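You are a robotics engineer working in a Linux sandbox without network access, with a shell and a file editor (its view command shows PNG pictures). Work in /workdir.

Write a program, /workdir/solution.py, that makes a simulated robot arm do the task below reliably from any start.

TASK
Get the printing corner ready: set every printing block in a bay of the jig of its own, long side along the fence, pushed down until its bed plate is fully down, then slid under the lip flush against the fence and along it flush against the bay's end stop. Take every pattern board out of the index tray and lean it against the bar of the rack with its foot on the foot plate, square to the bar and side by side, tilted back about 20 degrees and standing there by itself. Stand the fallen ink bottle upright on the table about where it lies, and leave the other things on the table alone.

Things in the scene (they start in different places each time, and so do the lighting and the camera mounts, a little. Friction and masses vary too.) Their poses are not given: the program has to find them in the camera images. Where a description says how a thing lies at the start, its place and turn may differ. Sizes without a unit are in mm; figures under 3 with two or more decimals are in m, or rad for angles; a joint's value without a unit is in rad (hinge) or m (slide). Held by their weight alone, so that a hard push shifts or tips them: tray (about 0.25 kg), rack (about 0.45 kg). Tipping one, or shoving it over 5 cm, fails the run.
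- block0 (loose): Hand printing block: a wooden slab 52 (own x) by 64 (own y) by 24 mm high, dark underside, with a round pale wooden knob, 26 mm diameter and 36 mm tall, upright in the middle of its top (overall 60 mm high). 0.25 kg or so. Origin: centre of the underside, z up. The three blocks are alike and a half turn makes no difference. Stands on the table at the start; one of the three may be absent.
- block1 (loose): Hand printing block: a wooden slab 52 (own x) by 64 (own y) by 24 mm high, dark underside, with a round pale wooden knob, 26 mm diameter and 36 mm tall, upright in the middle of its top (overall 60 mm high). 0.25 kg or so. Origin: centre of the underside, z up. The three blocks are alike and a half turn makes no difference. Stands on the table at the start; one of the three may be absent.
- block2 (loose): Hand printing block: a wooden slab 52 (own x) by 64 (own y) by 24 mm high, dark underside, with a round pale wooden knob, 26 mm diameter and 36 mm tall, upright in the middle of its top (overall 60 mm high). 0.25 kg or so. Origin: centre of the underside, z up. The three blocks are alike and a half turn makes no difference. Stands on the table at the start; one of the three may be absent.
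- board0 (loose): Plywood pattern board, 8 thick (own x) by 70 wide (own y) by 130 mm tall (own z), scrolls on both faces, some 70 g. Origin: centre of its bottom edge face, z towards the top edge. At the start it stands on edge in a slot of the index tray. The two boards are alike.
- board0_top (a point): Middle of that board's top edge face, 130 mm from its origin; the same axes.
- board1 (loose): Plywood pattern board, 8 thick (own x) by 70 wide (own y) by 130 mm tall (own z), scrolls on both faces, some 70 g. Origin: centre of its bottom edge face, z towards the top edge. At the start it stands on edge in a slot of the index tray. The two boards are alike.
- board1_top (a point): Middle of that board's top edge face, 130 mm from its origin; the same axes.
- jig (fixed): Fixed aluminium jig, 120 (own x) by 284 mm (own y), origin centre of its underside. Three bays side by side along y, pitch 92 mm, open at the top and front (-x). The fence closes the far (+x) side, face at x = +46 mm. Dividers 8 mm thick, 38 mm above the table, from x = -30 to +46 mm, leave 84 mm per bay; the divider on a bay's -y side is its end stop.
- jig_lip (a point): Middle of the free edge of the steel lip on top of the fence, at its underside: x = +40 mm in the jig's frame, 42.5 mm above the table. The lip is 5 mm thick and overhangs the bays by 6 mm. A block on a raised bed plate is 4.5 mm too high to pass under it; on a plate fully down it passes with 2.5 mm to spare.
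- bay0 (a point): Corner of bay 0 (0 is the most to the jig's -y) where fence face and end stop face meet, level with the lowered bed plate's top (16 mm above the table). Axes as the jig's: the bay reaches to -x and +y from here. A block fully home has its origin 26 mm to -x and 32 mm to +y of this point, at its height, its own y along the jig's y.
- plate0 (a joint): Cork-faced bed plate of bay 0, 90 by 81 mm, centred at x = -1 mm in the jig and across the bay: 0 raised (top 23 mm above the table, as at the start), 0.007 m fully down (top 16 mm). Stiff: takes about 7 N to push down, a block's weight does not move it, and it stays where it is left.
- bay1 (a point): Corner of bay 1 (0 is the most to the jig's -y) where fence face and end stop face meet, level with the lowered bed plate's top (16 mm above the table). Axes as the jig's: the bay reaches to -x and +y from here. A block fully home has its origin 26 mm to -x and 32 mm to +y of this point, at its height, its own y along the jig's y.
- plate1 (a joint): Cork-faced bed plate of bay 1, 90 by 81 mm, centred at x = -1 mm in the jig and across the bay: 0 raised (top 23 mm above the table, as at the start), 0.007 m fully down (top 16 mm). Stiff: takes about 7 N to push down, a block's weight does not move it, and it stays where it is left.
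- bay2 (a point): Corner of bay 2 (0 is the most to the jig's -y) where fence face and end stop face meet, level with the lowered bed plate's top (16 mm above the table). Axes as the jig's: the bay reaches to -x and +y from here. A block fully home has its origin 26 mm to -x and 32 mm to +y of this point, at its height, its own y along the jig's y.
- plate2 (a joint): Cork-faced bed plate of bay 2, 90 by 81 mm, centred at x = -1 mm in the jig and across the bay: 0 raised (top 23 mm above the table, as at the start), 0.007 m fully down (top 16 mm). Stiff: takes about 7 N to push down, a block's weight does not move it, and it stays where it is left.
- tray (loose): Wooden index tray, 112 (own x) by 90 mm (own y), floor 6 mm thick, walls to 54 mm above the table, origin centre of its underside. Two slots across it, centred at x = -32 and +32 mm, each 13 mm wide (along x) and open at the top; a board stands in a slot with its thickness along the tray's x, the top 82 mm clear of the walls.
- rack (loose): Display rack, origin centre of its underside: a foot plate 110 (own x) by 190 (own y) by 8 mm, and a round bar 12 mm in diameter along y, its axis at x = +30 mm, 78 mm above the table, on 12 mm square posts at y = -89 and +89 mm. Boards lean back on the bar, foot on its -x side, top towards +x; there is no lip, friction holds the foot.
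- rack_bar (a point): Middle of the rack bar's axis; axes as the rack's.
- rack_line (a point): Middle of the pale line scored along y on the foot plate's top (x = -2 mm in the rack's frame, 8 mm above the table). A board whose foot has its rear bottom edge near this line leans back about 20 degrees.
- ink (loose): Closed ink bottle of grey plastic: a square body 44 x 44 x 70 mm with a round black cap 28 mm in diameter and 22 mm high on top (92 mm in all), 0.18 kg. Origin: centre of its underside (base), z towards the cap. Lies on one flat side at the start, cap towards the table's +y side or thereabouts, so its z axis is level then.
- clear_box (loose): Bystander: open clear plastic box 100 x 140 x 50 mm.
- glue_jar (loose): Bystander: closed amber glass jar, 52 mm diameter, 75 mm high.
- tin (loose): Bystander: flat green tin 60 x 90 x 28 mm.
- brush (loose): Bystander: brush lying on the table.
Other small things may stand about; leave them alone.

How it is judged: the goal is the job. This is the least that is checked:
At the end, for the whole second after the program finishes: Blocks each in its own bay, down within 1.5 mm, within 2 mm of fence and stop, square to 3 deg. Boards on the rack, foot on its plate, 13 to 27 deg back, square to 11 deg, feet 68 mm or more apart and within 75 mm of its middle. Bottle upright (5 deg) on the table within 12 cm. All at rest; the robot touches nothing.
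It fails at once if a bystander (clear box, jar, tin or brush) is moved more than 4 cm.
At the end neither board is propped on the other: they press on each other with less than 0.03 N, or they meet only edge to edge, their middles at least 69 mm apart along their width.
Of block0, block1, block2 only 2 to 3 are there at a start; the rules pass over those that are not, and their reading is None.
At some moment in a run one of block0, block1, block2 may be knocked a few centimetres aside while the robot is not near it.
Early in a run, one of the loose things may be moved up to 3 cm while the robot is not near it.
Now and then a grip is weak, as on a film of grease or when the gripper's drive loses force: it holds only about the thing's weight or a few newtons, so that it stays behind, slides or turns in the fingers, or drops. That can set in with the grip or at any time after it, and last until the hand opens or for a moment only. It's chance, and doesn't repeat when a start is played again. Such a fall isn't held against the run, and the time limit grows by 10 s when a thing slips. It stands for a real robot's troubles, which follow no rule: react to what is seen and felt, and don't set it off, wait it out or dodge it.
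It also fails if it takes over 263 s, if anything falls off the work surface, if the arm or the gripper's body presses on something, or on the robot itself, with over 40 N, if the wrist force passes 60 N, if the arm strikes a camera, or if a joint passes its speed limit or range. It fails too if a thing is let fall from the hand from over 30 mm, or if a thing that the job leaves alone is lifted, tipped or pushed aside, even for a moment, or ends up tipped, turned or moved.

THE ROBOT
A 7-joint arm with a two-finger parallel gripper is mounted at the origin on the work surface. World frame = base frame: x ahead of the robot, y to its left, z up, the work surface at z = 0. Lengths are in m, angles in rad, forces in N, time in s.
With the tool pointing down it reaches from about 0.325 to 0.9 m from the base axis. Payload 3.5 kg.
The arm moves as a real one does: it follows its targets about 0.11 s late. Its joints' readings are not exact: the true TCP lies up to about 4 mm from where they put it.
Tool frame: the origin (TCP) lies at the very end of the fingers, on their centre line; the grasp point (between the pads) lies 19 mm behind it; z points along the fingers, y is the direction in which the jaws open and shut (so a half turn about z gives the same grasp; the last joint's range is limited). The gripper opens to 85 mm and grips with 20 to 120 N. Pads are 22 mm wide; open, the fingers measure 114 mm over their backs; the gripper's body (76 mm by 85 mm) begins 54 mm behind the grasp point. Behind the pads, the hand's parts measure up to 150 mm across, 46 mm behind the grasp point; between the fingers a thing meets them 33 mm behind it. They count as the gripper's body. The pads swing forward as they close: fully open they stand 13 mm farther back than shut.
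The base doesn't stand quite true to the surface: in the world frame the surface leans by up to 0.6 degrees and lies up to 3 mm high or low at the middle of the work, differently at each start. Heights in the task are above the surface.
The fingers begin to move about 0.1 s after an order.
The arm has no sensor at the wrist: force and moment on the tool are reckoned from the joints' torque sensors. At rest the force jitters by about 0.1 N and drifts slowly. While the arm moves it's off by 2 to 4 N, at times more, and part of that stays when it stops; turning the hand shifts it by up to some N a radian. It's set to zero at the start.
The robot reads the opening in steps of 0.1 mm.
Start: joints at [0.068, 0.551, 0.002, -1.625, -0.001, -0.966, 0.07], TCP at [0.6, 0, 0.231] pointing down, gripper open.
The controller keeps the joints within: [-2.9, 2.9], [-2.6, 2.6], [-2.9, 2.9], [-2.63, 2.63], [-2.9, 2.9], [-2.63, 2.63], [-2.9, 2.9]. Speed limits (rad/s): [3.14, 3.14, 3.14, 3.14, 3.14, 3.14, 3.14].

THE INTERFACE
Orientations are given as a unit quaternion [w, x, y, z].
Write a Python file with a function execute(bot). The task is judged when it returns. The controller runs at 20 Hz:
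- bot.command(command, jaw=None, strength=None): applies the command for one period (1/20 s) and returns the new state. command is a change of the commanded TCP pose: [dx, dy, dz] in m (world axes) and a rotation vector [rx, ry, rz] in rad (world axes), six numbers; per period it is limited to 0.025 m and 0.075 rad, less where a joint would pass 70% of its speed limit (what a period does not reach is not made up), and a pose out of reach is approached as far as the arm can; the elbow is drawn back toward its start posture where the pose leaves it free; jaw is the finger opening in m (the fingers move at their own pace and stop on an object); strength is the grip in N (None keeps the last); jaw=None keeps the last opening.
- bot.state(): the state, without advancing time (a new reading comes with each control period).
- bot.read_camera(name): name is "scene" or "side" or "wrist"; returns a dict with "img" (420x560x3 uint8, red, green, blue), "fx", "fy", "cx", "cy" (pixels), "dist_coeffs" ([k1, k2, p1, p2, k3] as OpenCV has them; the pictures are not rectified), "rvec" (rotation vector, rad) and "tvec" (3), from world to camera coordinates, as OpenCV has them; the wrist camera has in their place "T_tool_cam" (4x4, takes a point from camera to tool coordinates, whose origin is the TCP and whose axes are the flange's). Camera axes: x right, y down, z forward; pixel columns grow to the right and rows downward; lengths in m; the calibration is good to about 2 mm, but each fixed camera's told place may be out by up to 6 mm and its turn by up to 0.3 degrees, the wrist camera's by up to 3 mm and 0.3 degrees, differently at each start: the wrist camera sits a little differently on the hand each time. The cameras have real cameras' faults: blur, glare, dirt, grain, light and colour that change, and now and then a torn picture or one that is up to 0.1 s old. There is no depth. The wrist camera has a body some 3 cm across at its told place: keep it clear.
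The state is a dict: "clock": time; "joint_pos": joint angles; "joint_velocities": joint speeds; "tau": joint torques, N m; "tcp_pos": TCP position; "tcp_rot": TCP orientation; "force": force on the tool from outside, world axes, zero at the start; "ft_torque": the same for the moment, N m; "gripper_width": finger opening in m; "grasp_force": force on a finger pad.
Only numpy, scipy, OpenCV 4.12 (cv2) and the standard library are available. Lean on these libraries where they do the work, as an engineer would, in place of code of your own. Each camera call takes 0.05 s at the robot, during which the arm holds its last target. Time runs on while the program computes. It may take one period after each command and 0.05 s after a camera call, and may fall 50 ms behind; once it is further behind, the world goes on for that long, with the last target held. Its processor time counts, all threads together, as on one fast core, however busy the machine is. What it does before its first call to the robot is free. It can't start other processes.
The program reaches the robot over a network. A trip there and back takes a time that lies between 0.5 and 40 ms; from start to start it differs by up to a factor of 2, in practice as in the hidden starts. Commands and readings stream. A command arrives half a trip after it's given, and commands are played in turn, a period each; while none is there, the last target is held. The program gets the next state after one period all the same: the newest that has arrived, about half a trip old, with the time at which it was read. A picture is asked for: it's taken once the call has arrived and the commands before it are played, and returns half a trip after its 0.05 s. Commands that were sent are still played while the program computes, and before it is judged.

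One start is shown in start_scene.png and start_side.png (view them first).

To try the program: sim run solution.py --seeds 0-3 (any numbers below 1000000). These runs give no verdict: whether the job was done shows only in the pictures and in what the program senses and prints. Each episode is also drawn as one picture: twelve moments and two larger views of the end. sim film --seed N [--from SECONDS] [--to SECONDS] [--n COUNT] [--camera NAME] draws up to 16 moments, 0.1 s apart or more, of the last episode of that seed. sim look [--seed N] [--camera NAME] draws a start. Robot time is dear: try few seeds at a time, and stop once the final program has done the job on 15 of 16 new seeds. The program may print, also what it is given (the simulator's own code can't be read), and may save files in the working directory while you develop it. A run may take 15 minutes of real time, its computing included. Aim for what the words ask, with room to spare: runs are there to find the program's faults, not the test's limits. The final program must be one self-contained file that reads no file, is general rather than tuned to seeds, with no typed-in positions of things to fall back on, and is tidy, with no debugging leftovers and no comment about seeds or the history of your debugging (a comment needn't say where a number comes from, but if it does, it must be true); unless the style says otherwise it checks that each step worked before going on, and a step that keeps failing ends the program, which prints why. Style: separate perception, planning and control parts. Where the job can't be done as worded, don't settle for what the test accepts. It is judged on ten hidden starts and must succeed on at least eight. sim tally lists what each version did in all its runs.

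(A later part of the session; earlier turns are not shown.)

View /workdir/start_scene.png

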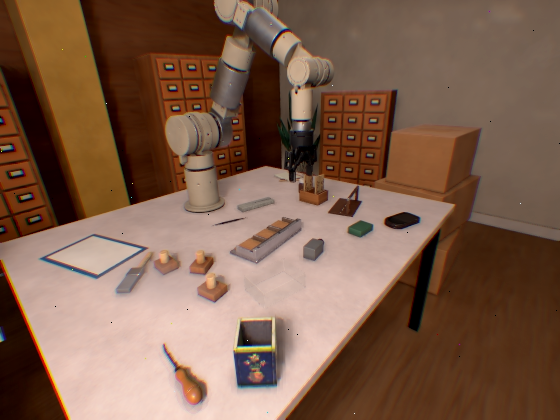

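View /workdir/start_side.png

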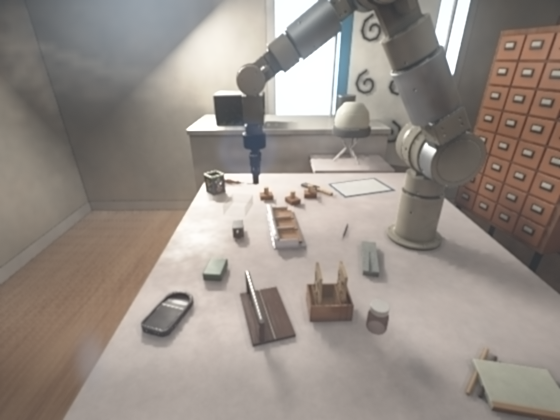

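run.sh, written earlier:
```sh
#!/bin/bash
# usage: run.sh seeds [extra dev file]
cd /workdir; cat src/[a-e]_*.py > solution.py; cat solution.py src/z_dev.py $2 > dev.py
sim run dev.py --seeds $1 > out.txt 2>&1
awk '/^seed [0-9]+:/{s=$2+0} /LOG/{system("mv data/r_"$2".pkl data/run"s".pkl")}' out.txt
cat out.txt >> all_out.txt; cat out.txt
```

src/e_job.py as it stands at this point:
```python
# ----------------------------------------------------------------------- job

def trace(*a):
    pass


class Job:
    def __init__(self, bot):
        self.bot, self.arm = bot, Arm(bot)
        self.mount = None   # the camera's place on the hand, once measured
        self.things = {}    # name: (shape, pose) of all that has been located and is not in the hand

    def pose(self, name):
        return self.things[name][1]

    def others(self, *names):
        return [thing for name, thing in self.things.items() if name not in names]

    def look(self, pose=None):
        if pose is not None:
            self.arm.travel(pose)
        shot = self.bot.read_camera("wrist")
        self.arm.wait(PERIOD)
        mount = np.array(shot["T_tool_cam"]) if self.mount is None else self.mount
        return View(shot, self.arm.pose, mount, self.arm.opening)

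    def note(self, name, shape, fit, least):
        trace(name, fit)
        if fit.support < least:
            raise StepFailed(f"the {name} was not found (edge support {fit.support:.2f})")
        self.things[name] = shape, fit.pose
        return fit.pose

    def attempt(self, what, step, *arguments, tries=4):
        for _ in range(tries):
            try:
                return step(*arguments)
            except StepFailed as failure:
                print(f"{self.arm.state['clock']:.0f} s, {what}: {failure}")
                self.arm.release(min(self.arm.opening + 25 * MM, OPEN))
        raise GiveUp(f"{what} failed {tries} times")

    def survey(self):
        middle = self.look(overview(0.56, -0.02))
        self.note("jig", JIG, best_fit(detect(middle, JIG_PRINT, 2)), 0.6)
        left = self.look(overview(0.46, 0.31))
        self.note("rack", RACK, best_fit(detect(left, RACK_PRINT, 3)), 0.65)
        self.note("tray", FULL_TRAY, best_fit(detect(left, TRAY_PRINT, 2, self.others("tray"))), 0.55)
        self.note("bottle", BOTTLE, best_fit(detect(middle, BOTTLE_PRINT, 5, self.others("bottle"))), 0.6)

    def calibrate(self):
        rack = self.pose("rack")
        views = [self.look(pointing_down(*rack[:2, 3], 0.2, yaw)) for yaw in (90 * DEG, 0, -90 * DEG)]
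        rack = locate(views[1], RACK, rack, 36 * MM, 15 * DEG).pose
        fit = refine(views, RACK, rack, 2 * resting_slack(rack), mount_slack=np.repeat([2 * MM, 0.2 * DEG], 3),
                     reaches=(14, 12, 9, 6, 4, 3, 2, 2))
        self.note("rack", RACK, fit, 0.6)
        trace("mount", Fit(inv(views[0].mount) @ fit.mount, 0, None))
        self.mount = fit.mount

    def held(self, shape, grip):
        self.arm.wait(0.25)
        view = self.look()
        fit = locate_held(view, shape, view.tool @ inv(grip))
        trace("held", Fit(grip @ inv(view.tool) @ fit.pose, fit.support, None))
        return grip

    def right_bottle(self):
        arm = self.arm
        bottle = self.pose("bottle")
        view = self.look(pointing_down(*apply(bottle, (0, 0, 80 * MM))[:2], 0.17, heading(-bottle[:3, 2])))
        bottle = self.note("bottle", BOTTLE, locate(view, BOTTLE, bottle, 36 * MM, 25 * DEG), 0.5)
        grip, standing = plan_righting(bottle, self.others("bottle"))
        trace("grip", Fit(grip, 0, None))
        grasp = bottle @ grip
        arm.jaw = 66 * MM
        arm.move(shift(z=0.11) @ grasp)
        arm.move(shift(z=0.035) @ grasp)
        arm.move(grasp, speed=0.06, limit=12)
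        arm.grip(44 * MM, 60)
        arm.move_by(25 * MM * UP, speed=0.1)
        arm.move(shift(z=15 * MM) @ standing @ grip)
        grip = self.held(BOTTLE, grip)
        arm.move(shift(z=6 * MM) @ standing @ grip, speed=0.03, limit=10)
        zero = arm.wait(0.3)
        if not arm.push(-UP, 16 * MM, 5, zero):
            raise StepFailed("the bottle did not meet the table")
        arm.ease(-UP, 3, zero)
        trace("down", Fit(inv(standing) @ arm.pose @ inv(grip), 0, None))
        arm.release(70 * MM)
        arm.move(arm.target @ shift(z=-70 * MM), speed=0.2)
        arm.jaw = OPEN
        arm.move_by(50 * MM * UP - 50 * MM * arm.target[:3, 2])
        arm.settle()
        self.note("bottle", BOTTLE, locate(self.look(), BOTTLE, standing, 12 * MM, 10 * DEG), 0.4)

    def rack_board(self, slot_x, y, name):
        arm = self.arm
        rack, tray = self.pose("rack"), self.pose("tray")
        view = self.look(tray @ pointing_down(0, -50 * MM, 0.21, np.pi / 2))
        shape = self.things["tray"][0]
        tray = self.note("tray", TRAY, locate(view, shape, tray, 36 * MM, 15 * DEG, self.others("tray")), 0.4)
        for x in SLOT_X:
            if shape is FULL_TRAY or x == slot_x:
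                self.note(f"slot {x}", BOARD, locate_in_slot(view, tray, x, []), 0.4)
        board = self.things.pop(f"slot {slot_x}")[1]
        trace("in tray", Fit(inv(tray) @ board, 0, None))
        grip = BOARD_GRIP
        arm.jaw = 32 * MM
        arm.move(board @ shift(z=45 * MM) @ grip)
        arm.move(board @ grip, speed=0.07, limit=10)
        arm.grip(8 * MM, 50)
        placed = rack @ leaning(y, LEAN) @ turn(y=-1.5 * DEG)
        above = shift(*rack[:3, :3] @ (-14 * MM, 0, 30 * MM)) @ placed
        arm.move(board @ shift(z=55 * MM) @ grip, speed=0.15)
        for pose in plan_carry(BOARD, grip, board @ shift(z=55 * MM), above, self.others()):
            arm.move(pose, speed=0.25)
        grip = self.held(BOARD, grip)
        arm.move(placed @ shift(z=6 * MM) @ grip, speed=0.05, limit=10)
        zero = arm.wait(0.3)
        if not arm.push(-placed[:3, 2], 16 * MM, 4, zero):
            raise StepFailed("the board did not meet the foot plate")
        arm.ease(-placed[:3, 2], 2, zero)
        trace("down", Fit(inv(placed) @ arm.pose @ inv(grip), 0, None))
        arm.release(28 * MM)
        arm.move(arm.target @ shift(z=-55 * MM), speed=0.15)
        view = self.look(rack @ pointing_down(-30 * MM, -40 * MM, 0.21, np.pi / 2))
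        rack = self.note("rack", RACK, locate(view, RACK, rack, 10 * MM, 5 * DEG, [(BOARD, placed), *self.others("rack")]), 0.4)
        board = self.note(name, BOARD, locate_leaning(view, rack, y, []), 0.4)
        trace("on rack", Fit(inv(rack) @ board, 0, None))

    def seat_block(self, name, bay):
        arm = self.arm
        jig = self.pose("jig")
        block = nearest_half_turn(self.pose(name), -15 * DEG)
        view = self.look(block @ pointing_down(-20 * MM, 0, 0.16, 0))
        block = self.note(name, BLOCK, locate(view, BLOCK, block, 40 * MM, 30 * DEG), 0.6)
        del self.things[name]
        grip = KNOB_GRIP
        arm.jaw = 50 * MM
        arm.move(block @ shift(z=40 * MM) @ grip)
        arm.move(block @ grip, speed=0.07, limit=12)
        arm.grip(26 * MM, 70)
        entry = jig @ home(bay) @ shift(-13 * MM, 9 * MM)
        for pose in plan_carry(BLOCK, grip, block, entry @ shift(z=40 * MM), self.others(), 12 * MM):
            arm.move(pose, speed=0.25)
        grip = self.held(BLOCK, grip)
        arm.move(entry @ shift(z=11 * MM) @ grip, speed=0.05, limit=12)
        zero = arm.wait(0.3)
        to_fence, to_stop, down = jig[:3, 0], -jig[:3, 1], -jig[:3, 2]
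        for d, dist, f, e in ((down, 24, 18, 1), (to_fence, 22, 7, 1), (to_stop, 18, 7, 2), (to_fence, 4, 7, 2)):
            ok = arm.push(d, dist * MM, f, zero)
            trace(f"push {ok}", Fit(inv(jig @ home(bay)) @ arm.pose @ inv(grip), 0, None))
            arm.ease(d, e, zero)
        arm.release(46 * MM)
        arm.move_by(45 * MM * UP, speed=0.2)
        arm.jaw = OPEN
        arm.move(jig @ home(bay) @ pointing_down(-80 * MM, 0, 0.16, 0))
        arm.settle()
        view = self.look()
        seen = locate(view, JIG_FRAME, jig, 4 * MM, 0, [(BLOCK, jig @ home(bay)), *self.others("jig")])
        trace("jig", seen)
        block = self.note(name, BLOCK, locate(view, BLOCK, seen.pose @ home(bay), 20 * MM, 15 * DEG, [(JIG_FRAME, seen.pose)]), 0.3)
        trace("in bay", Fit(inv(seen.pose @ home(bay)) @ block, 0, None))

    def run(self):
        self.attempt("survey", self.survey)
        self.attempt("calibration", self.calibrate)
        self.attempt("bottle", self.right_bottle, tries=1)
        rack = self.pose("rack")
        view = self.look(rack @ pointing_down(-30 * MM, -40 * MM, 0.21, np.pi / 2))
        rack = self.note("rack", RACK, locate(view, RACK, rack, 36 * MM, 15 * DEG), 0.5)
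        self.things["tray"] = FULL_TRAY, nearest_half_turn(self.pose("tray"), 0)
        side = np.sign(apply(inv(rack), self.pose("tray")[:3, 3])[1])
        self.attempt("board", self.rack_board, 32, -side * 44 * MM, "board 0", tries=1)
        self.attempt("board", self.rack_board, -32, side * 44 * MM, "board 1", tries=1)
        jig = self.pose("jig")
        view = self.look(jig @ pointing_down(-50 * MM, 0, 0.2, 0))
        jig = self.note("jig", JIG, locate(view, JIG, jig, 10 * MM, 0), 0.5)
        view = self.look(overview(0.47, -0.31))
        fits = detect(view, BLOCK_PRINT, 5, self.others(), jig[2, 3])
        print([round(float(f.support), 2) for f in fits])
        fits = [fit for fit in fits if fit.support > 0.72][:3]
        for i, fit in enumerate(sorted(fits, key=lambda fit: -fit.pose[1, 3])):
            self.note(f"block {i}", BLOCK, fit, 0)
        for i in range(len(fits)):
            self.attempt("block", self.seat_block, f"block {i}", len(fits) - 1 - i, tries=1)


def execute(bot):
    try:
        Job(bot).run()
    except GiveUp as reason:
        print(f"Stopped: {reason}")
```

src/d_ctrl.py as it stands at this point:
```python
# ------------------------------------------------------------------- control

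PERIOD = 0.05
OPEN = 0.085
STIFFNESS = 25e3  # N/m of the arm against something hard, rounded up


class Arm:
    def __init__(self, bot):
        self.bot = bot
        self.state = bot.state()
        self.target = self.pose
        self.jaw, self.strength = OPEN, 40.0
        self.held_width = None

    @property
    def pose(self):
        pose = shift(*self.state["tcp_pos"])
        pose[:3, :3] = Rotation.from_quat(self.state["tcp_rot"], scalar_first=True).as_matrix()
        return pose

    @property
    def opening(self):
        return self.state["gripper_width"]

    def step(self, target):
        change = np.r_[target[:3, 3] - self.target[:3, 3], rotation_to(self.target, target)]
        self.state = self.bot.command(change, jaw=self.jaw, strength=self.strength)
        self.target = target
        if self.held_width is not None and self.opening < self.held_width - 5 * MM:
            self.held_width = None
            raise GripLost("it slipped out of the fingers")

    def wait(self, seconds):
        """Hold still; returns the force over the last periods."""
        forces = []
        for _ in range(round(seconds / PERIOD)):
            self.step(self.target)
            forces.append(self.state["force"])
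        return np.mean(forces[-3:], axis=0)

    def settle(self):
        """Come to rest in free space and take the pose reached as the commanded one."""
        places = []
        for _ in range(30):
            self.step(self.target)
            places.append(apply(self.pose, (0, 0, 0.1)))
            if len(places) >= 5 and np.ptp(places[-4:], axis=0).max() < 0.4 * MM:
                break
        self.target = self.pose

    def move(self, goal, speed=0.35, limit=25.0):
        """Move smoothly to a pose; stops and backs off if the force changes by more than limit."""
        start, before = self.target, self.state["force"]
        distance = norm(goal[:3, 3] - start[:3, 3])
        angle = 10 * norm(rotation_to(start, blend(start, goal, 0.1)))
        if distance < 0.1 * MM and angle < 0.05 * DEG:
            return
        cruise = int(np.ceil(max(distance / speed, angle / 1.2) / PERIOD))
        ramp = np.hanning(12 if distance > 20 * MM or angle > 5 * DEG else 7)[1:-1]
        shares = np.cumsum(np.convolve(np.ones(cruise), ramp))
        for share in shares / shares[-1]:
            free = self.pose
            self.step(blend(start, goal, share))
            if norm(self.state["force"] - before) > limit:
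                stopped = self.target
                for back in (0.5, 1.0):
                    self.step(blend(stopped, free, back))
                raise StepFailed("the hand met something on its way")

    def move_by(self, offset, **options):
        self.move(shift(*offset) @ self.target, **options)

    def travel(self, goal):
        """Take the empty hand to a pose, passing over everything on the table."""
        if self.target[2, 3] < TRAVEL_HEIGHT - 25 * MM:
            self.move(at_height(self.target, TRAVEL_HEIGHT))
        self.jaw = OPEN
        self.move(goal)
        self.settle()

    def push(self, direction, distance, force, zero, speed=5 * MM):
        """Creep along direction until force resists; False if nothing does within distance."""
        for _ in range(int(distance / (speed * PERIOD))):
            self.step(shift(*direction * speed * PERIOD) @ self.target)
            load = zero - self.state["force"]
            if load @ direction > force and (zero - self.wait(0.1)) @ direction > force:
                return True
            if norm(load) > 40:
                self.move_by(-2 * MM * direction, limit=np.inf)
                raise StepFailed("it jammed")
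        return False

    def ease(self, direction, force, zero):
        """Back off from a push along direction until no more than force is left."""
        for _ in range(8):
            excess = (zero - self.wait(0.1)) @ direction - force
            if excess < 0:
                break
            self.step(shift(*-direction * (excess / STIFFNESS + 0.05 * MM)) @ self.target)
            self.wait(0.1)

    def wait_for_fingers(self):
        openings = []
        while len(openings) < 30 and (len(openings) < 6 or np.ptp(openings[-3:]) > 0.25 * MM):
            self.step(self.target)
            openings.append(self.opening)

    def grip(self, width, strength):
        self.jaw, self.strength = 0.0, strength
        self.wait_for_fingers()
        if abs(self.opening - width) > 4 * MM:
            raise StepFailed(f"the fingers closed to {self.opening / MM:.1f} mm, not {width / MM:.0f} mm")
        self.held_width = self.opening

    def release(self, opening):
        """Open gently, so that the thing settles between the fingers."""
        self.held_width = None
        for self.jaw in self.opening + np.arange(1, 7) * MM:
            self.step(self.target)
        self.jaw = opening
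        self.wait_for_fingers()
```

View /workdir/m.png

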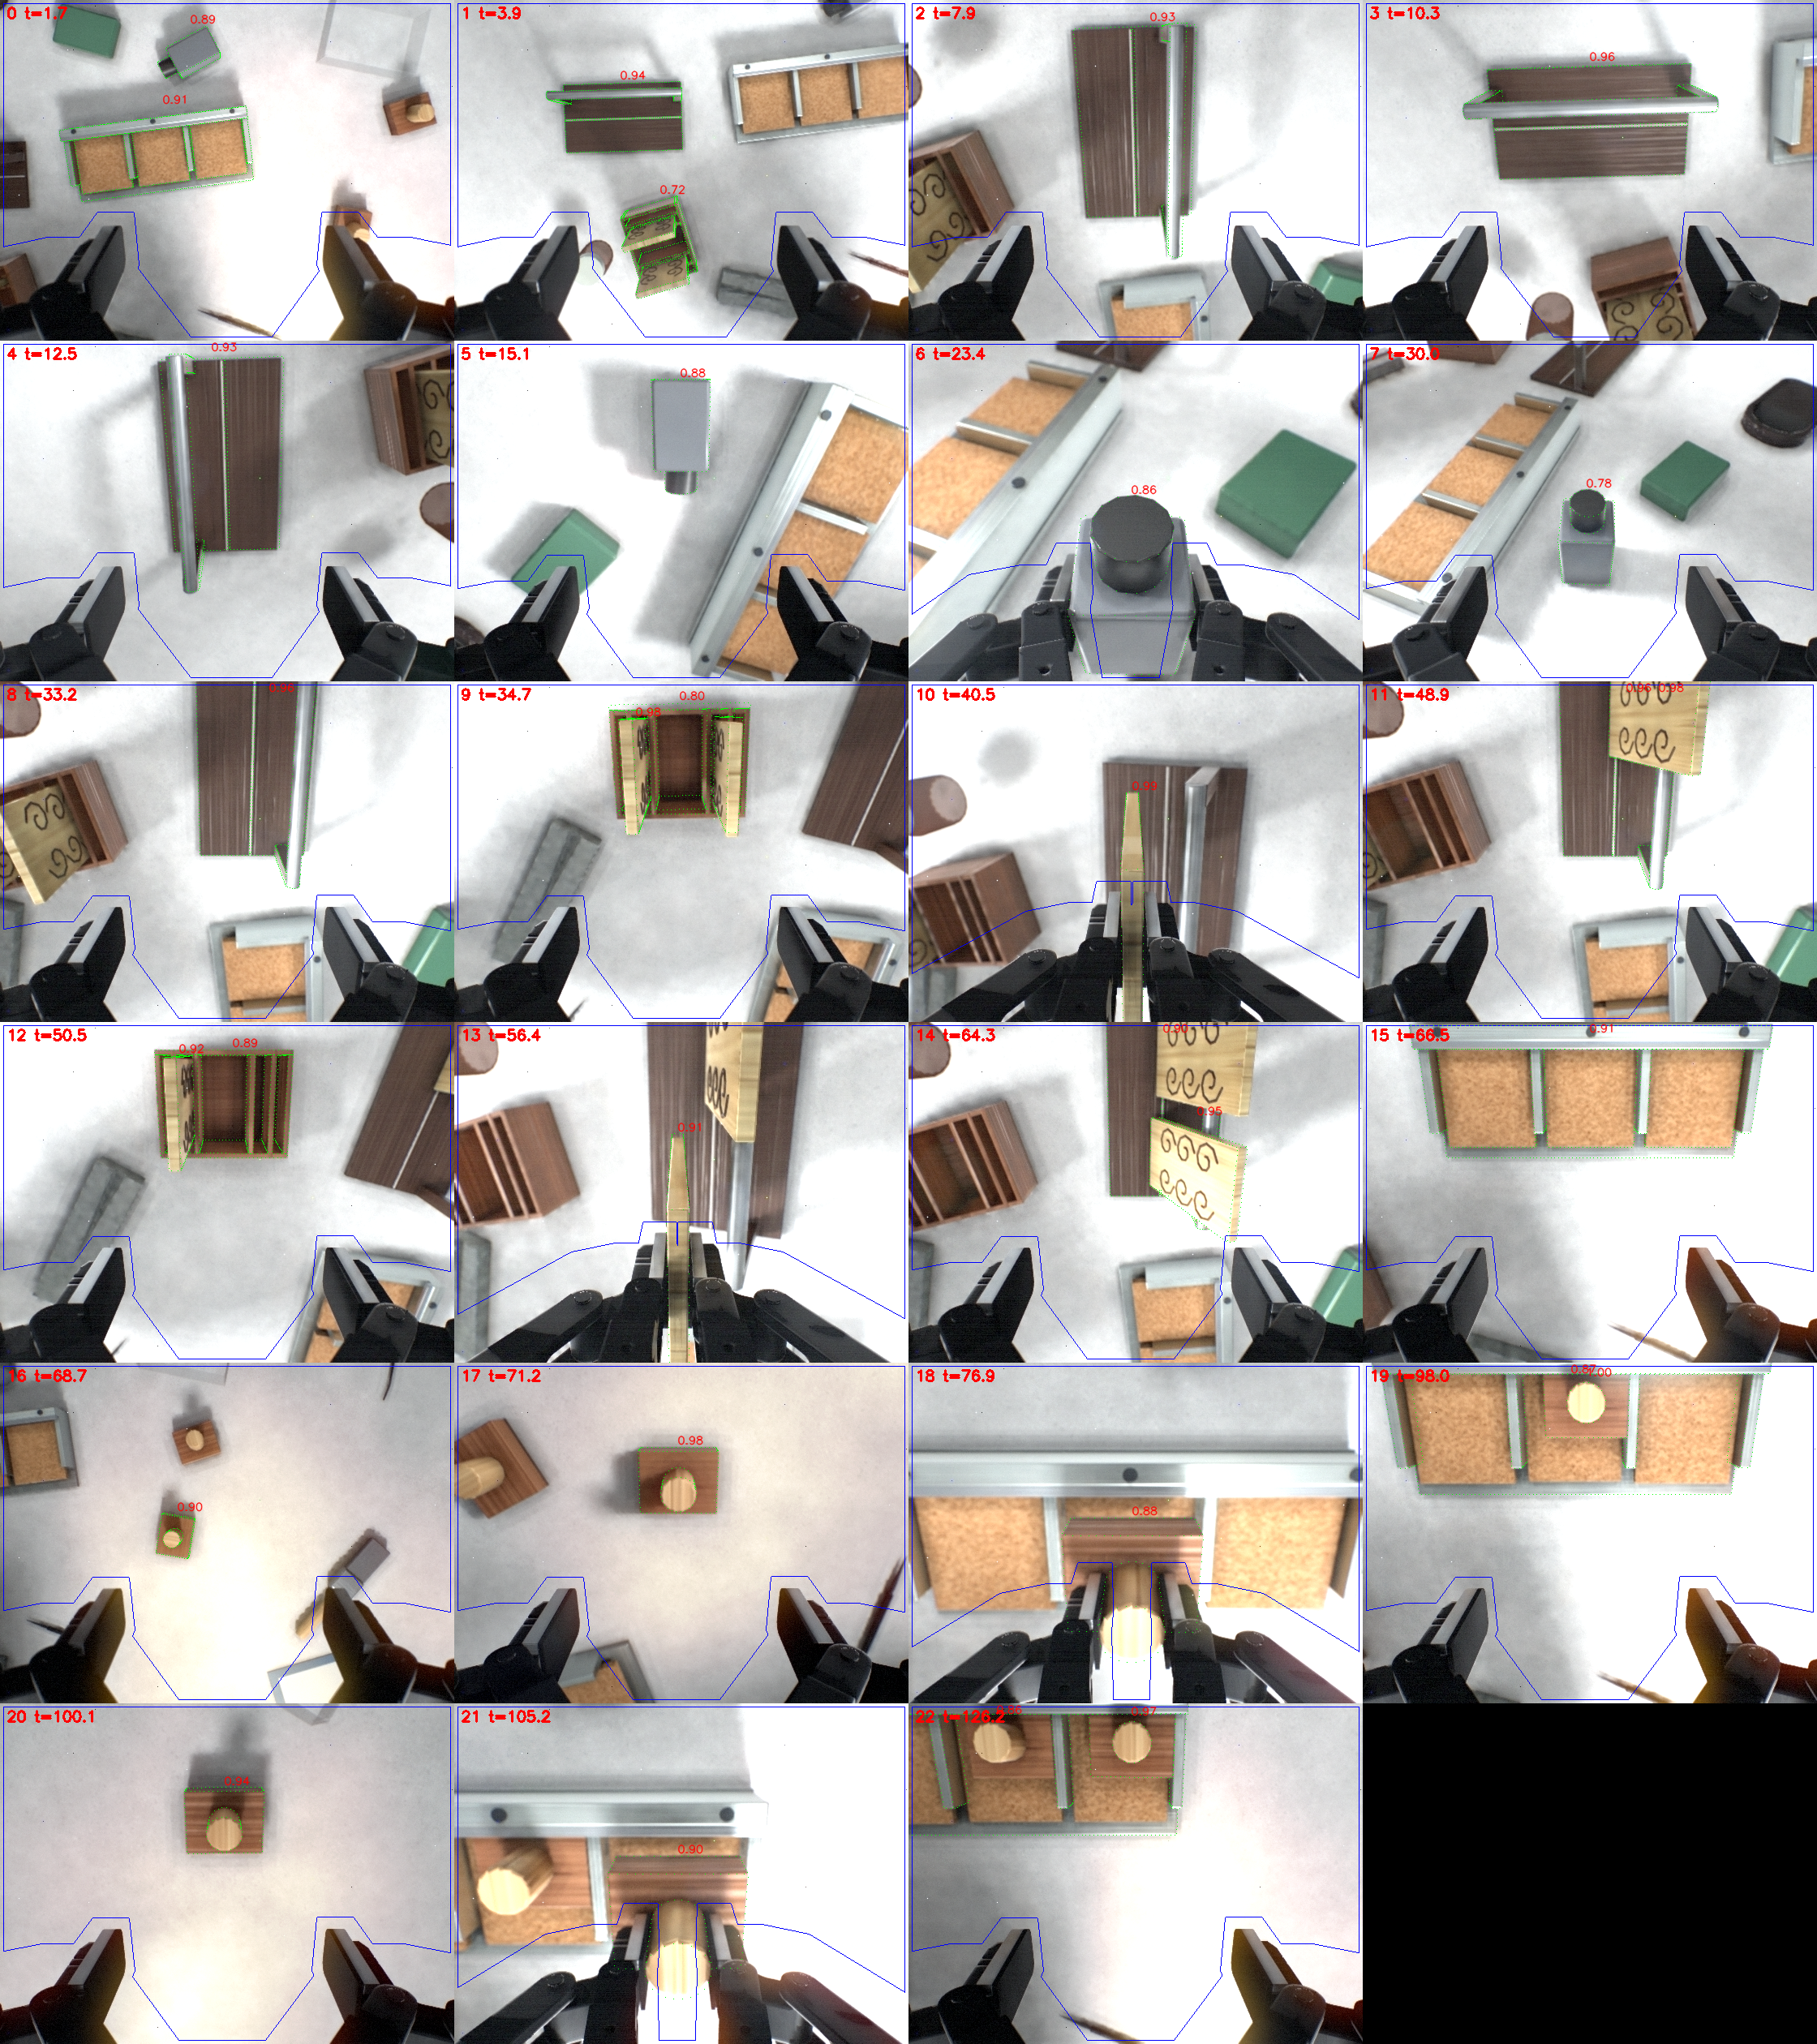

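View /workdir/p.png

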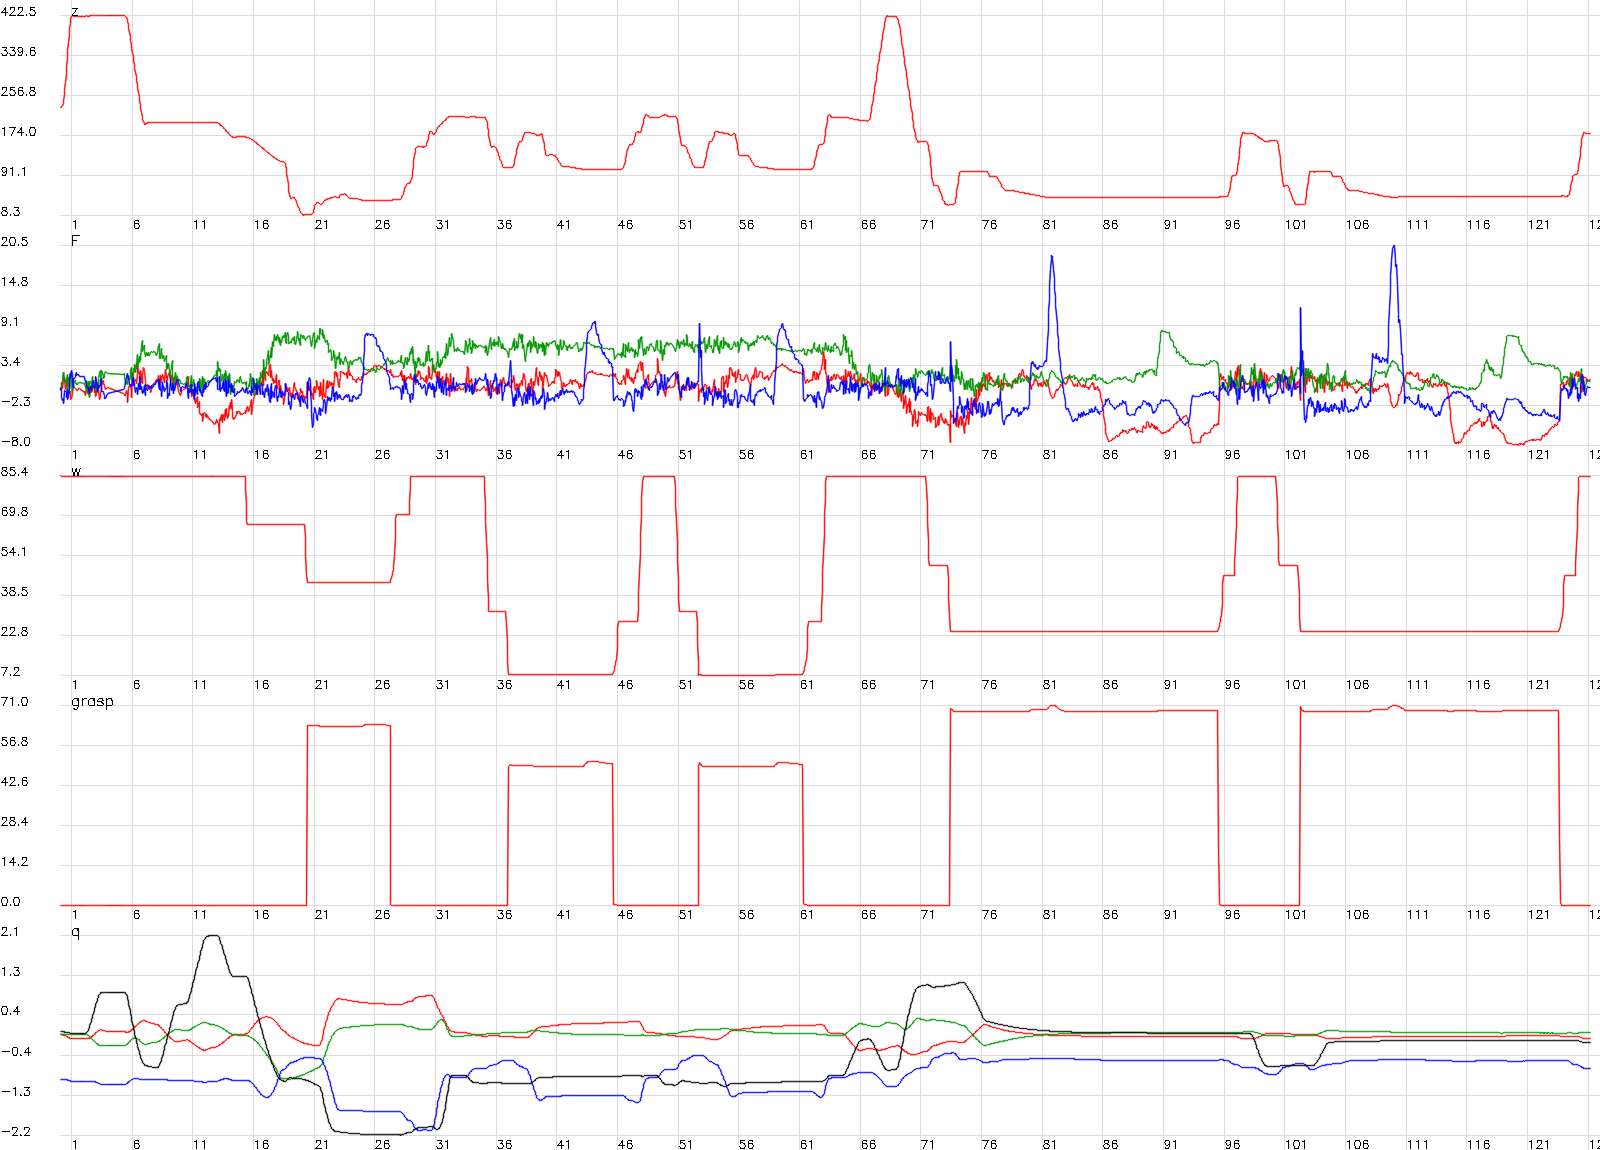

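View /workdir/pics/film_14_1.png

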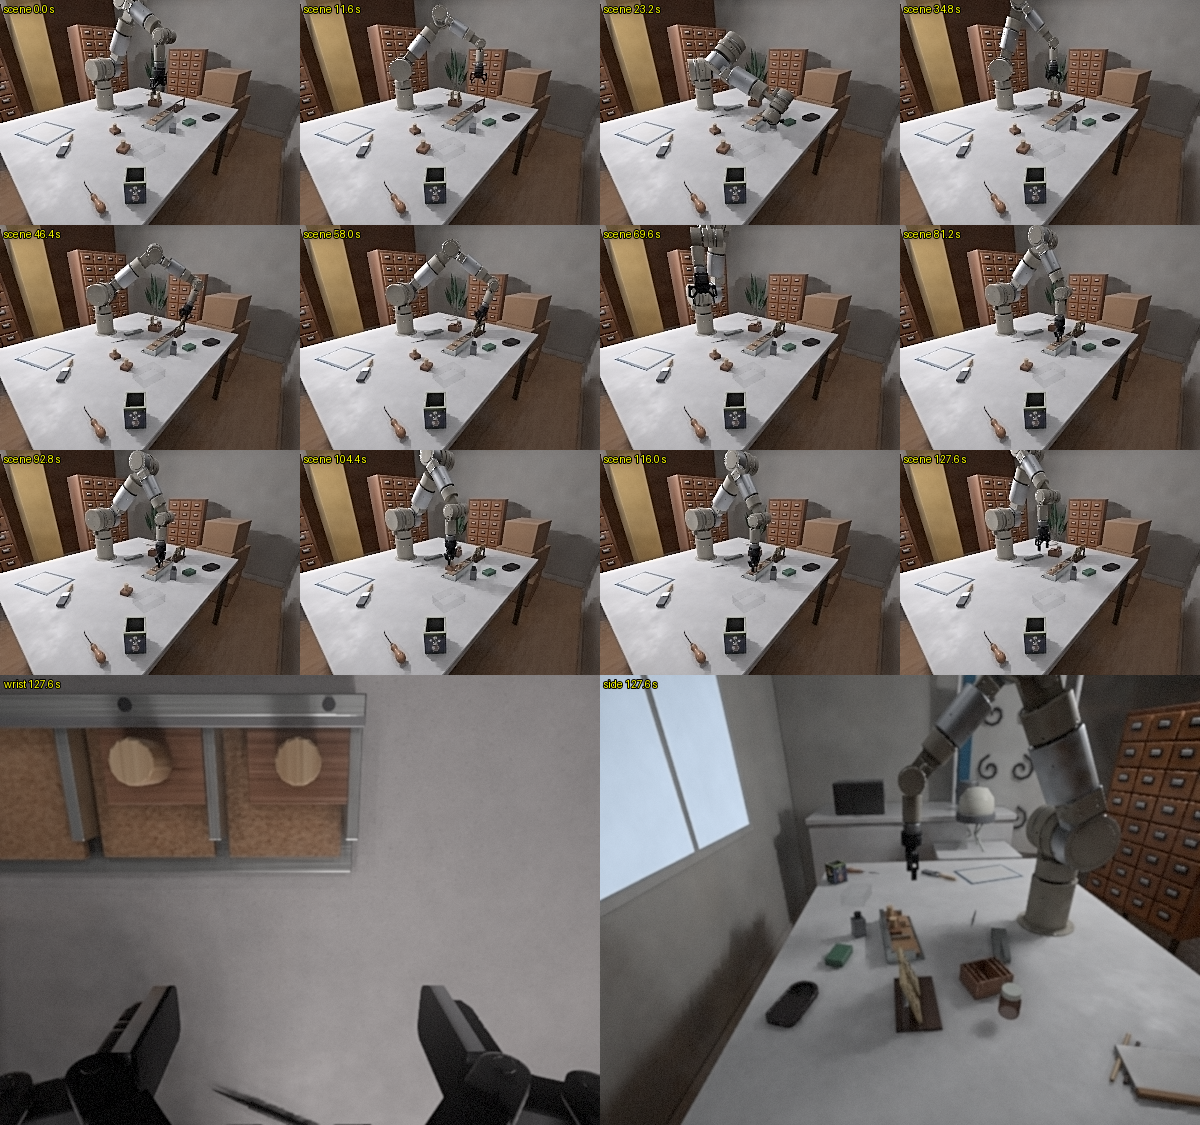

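```bash
cd /workdir; sed -i 's/pointing_down(0, -50 \* MM, 0.21/pointing_down(0, -35 * MM, 0.21/; s/pointing_down(-30 \* MM, -40 \* MM, 0.21/pointing_down(-10 * MM, -5 * MM, 0.26/; s/pointing_down(-80 \* MM, 0, 0.16/pointing_down(-60 * MM, 0, 0.16/; s/pointing_down(-50 \* MM, 0, 0.2, 0)/pointing_down(-25 * MM, 0, 0.2, 0)/; s/heading(-bottle\[:3, 2\])/heading(bottle[:3, 2])/; s/(0, 0, 80 \* MM))\[:2\]/(0, 0, 20 * MM))[:2]/; s/(90 \* DEG, 0, -90 \* DEG)/(-90 * DEG, 0, 90 * DEG)/' src/e_job.py
sed -i 's/^STIFFNESS = .*/STIFFNESS = 9e3  # N\/m of the arm pushing through a held thing, rounded up/; s/speed=5 \* MM/speed=8 * MM/' src/d_ctrl.py
time ./run.sh 2-5
```

```text
seed 2: ran (95.37 s, 3.04 s of it while the program computed)
  peaks (forces smoothed over 0.04 s; joint_speed as a share of its limit): {'wrist_N': 20.77, 'joint_speed': 0.45}
  printed:
    LOG cb909f
      1.7 jig 0.92 [ 564.9 -114.1   -0.2] [ 0.2  0.  -7.7]
      4.0 rack 0.94 [607.1 321.7   0.6] [0.1 0.1 2.6]
      4.0 tray 0.79 [410.1 199.8   0.5] [ -0.   -0.  154.4]
      4.0 bottle 0.89 [709.2 -78.6  17.8] [-61.3  74.   61. ]
     12.6 rack 0.95 [609.3 322.3   2.1] [ 0.4 -0.2  2.8]
     12.6 mount 0.00 [-0.5 -2.1 -0.7] [-0.  -0.1 -0. ]
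     14.8 bottle 0.75 [709.7 -78.7  14.5] [-62.5  73.7  62. ]
     14.8 grip 0.00 [ 9.5  0.  40.5] [155.9   0.   90. ]
     20.8 held 0.37 [-0.9 -0.7 -4.2] [-0.5 -1.7  0.3]
     23.8 down 0.00 [-1.3  0.3  4.6] [ 0.1  0.1 -0. ]
     26.4 bottle 0.90 [720.8 -13.   -8.4] [-0.1  0.2 80. ]
     29.6 rack 0.95 [609.5 322.3   1.7] [ 0.5 -0.2  2.8]
     31.4 tray 0.76 [414.4 199.4   1.4] [ -0.4   0.1 -25.6]
     31.4 slot -32 0.88 [386.2 215.1   7.3] [  0.3  -0.1 -25.7]
     31.4 slot 32 0.87 [442.2 191.7   7.2] [ -0.8   1.9 -25.9]
     31.4 in tray 0.00 [28.4  5.   5.8] [-0.7  1.6 -0.3]
     37.4 held 0.97 [ 0.5 -1.6  0.6] [ 1.6 -0.4 -0.3]
     41.0 down 0.00 [-0.3 -0.2  1.7] [-0.  0.  0.]
     43.8 rack 0.92 [609.1 322.5   1.6] [ 0.4 -0.2  2.8]
     43.8 board 0 0.98 [601.5 363.8  12.7] [-0.3 19.4  2.4]
     43.8 on rack 0.00 [-5.6 41.7 10.9] [-0.2 19.6 -0.4]
     45.7 tray 0.77 [412.4 199.5   0.7] [ -0.2   0.2 -25.9]
     45.7 slot -32 0.90 [384.5 215.7   6.5] [  0.2  -0.  -26.1]
     45.7 in tray 0.00 [-32.2   2.3   5.8] [ 0.5 -0.1 -0.1]
     51.6 held 0.99 [-0.1 -0.2 -3.5] [0.3 0.1 0.3]
     54.8 down 0.00 [-0.2 -0.3  5.1] [-0.   0.   0.1]
     58.0 rack 0.92 [609.7 322.4   1.8] [ 0.4 -0.1  2.7]
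     58.0 board 1 0.92 [605.7 278.8  10.4] [ 0.2 19.9  3.4]
     58.0 on rack 0.00 [ -6.  -43.3   8.9] [ 0.3 20.   0.6]
     60.5 jig 0.95 [ 567.2 -114.2   -0.7] [ 0.2 -0.2 -7.6]
    [0.96, 0.91, 0.35, 0.24]
     62.4 block 0 0.96 [ 346.2 -263.7   -3.7] [ 0.3 -0.3 88.7]
     62.4 block 1 0.91 [ 480.2 -360.6   -2.4] [ 0.1 -0.  76.3]
     64.8 block 0 0.95 [ 346.  -264.4   -4.7] [  0.4   0.3 -91. ]
     70.2 held 0.94 [-0.2  0.8  0.2] [ 0.8  0.2 -0.9]
     73.5 push True 0.00 [-13.7   8.9  -2.7] [-0.1  0.  -0. ]
     77.8 push True 0.00 [-0.8  8.8 -1.4] [-0.1  0.6 -0. ]
     81.4 push True 0.00 [-0.6  0.7 -0.5] [0.1 0.1 0. ]
     83.7 push True 0.00 [-0.6  0.8 -0.3] [-0.   0.2 -0. ]
     88.1 jig 0.90 [ 567.9 -114.2   -0.8] [ 0.2 -0.6 -7.7]
     88.1 block 0 0.92 [ 586.2 -126.4   14.6] [ 0.3 -0.4 -8.1]
     88.1 in bay 0.00 [-0.1  0.4 -0.7] [ 0.   0.3 -0.4]
     90.5 block 1 0.94 [ 480.4 -359.7   -4.8] [   0.2    0.2 -103.9]
    93 s, block: it slipped out of the fingers
    Stopped: block failed 1 times
seed 3: ran (59.49 s, 2.29 s of it while the program computed)
  peaks (forces smoothed over 0.04 s; joint_speed as a share of its limit): {'wrist_N': 9.89, 'joint_speed': 0.48}
  printed:
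    LOG c0fe95
      1.7 jig 0.93 [549.3  49.4  -0.1] [0.1 0.1 0.9]
      4.0 rack 0.93 [573.2 344.3   0.7] [ 0.1 -0.   5.7]
      4.0 tray 0.82 [407.2 246.9  -1.1] [ -0.1  -0.1 165.2]
      4.0 bottle 0.80 [672.4 -33.   18.9] [-59.7  74.8  59.7]
     12.2 rack 0.94 [574.2 342.3   0.7] [ 0.3 -0.7  5.9]
     12.2 mount 0.00 [-0.2 -0.3 -0. ] [-0.1  0.1  0. ]
     14.4 bottle 0.60 [670.4 -37.4  19.1] [-60.   74.6  60.2]
     14.4 grip 0.00 [ 6.4  0.  36.6] [  0. 135.   0.]
     22.7 held 0.59 [0.1 0.2 3.1] [ 0.2  0.6 -1.3]
     25.6 down 0.00 [-0.9  0.1 -1.6] [ 0.1 -0.  -0.1]
     28.5 bottle 0.92 [679.5   6.2  -2.8] [-0.3  0.1 77.5]
     32.5 rack 0.92 [574.1 342.4   0.6] [ 0.2 -0.5  5.8]
     34.2 tray 0.79 [409.9 244.9  -1.1] [ -0.1  -0.4 -14.7]
     34.2 slot -32 0.89 [375.2 251.7   4.5] [ -0.2   0.9 -15.3]
     34.2 slot 32 0.81 [444.2 241.4   4.8] [ -1.2  -1.2 -15.1]
     34.2 in tray 0.00 [34.1  5.3  5.7] [-1.  -0.9 -0.4]
     39.9 held 0.99 [-0.4 -3.7  0.1] [2.8 0.3 0.1]
     43.6 down 0.00 [-0.6 -0.3  0.4] [-0.  0.  0.]
     46.5 rack 0.88 [574.1 342.3   0.6] [ 0.1 -0.5  5.8]
     46.5 board 0 0.95 [563.5 380.7  10.3] [-1.  19.7  5.7]
     46.5 on rack 0.00 [-6.5 39.3  9.8] [-0.1 20.2 -0.1]
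     48.3 tray 0.90 [409.8 245.   -1.4] [ -0.2  -0.4 -14.8]
     48.3 slot -32 0.87 [377.1 252.1   3.8] [  0.1  -0.  -15.7]
     48.3 in tray 0.00 [-33.4  -1.5   5.5] [ 0.2  0.4 -0.9]
     54.1 held 0.99 [-0.1  2.  -0.8] [1.  0.2 0.1]
    57 s, board: the board did not meet the foot plate
    Stopped: board failed 1 times
seed 4: ran (25.24 s, 2.15 s of it while the program computed)
  peaks (forces smoothed over 0.04 s; joint_speed as a share of its limit): {'wrist_N': 14.09, 'joint_speed': 0.47}
  printed:
    LOG c0d1d7
      1.7 jig 0.93 [519.5 -98.9   2.2] [ 0.1  0.  -7.6]
      4.0 rack 0.83 [537.3 206.5   0.5] [-0.   0.1  8.4]
      4.0 tray 0.84 [521.  397.5   0.6] [0.1 0.2 0.4]
      4.0 bottle 0.82 [666.3  -9.   19.8] [-52.3  78.6  52.1]
     12.3 rack 0.94 [537.9 204.2   0.3] [0.1 0.3 8.6]
     12.3 mount 0.00 [ 0.  -0.2 -0. ] [-0.1  0.   0. ]
     14.3 bottle 0.77 [663.9 -10.8  15.2] [-52.4  78.7  52.1]
     14.3 grip 0.00 [ 6.4  0.  36.6] [  0. 135.   0.]
     22.6 held 0.55 [-0.3  0.3 -0.1] [0.  1.5 2.5]
    23 s, bottle: the hand met something on its way
    Stopped: bottle failed 1 times
seed 5: ran (23.14 s, 2.2 s of it while the program computed)
  peaks (forces smoothed over 0.04 s; joint_speed as a share of its limit): {'wrist_N': 13.71, 'joint_speed': 0.45}
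  printed:
    LOG 24d568
      1.7 jig 0.77 [482.1  -8.   -0.6] [  0.1  -0.1 175.8]
      4.0 rack 0.88 [527.8 303.1  -0.1] [ 0.1 -0.  11.3]
      4.0 tray 0.71 [364.2 378.6  -0.7] [ 0.1  0.2 14. ]
      4.0 bottle 0.88 [624.8 -72.2  19.5] [-49.2  79.9  48.8]
     12.3 rack 0.94 [526.  302.9   0.5] [ 0.7 -0.1 11.4]
     12.3 mount 0.00 [0.2 1.1 0.5] [-0.2 -0.1 -0.1]
     14.6 bottle 0.79 [621.5 -72.8  13.9] [-49.8  80.   49.2]
     14.6 grip 0.00 [ 9.5  0.  40.5] [155.9   0.   90. ]
     20.6 held 0.36 [  0.8  -0.1 -19.6] [-0.  -0.2 -0.8]
    21 s, bottle: the hand met something on its way
    Stopped: bottle failed 1 times
seed 2 drawn, picture: /workdir/pics/film_18_2.png
seed 3 drawn, picture: /workdir/pics/film_18_3.png
seed 4 drawn, picture: /workdir/pics/film_18_4.png
seed 5 drawn, picture: /workdir/pics/film_18_5.png
4 run

real	2m7.499s
user	0m0.040s
sys	0m0.040s
```

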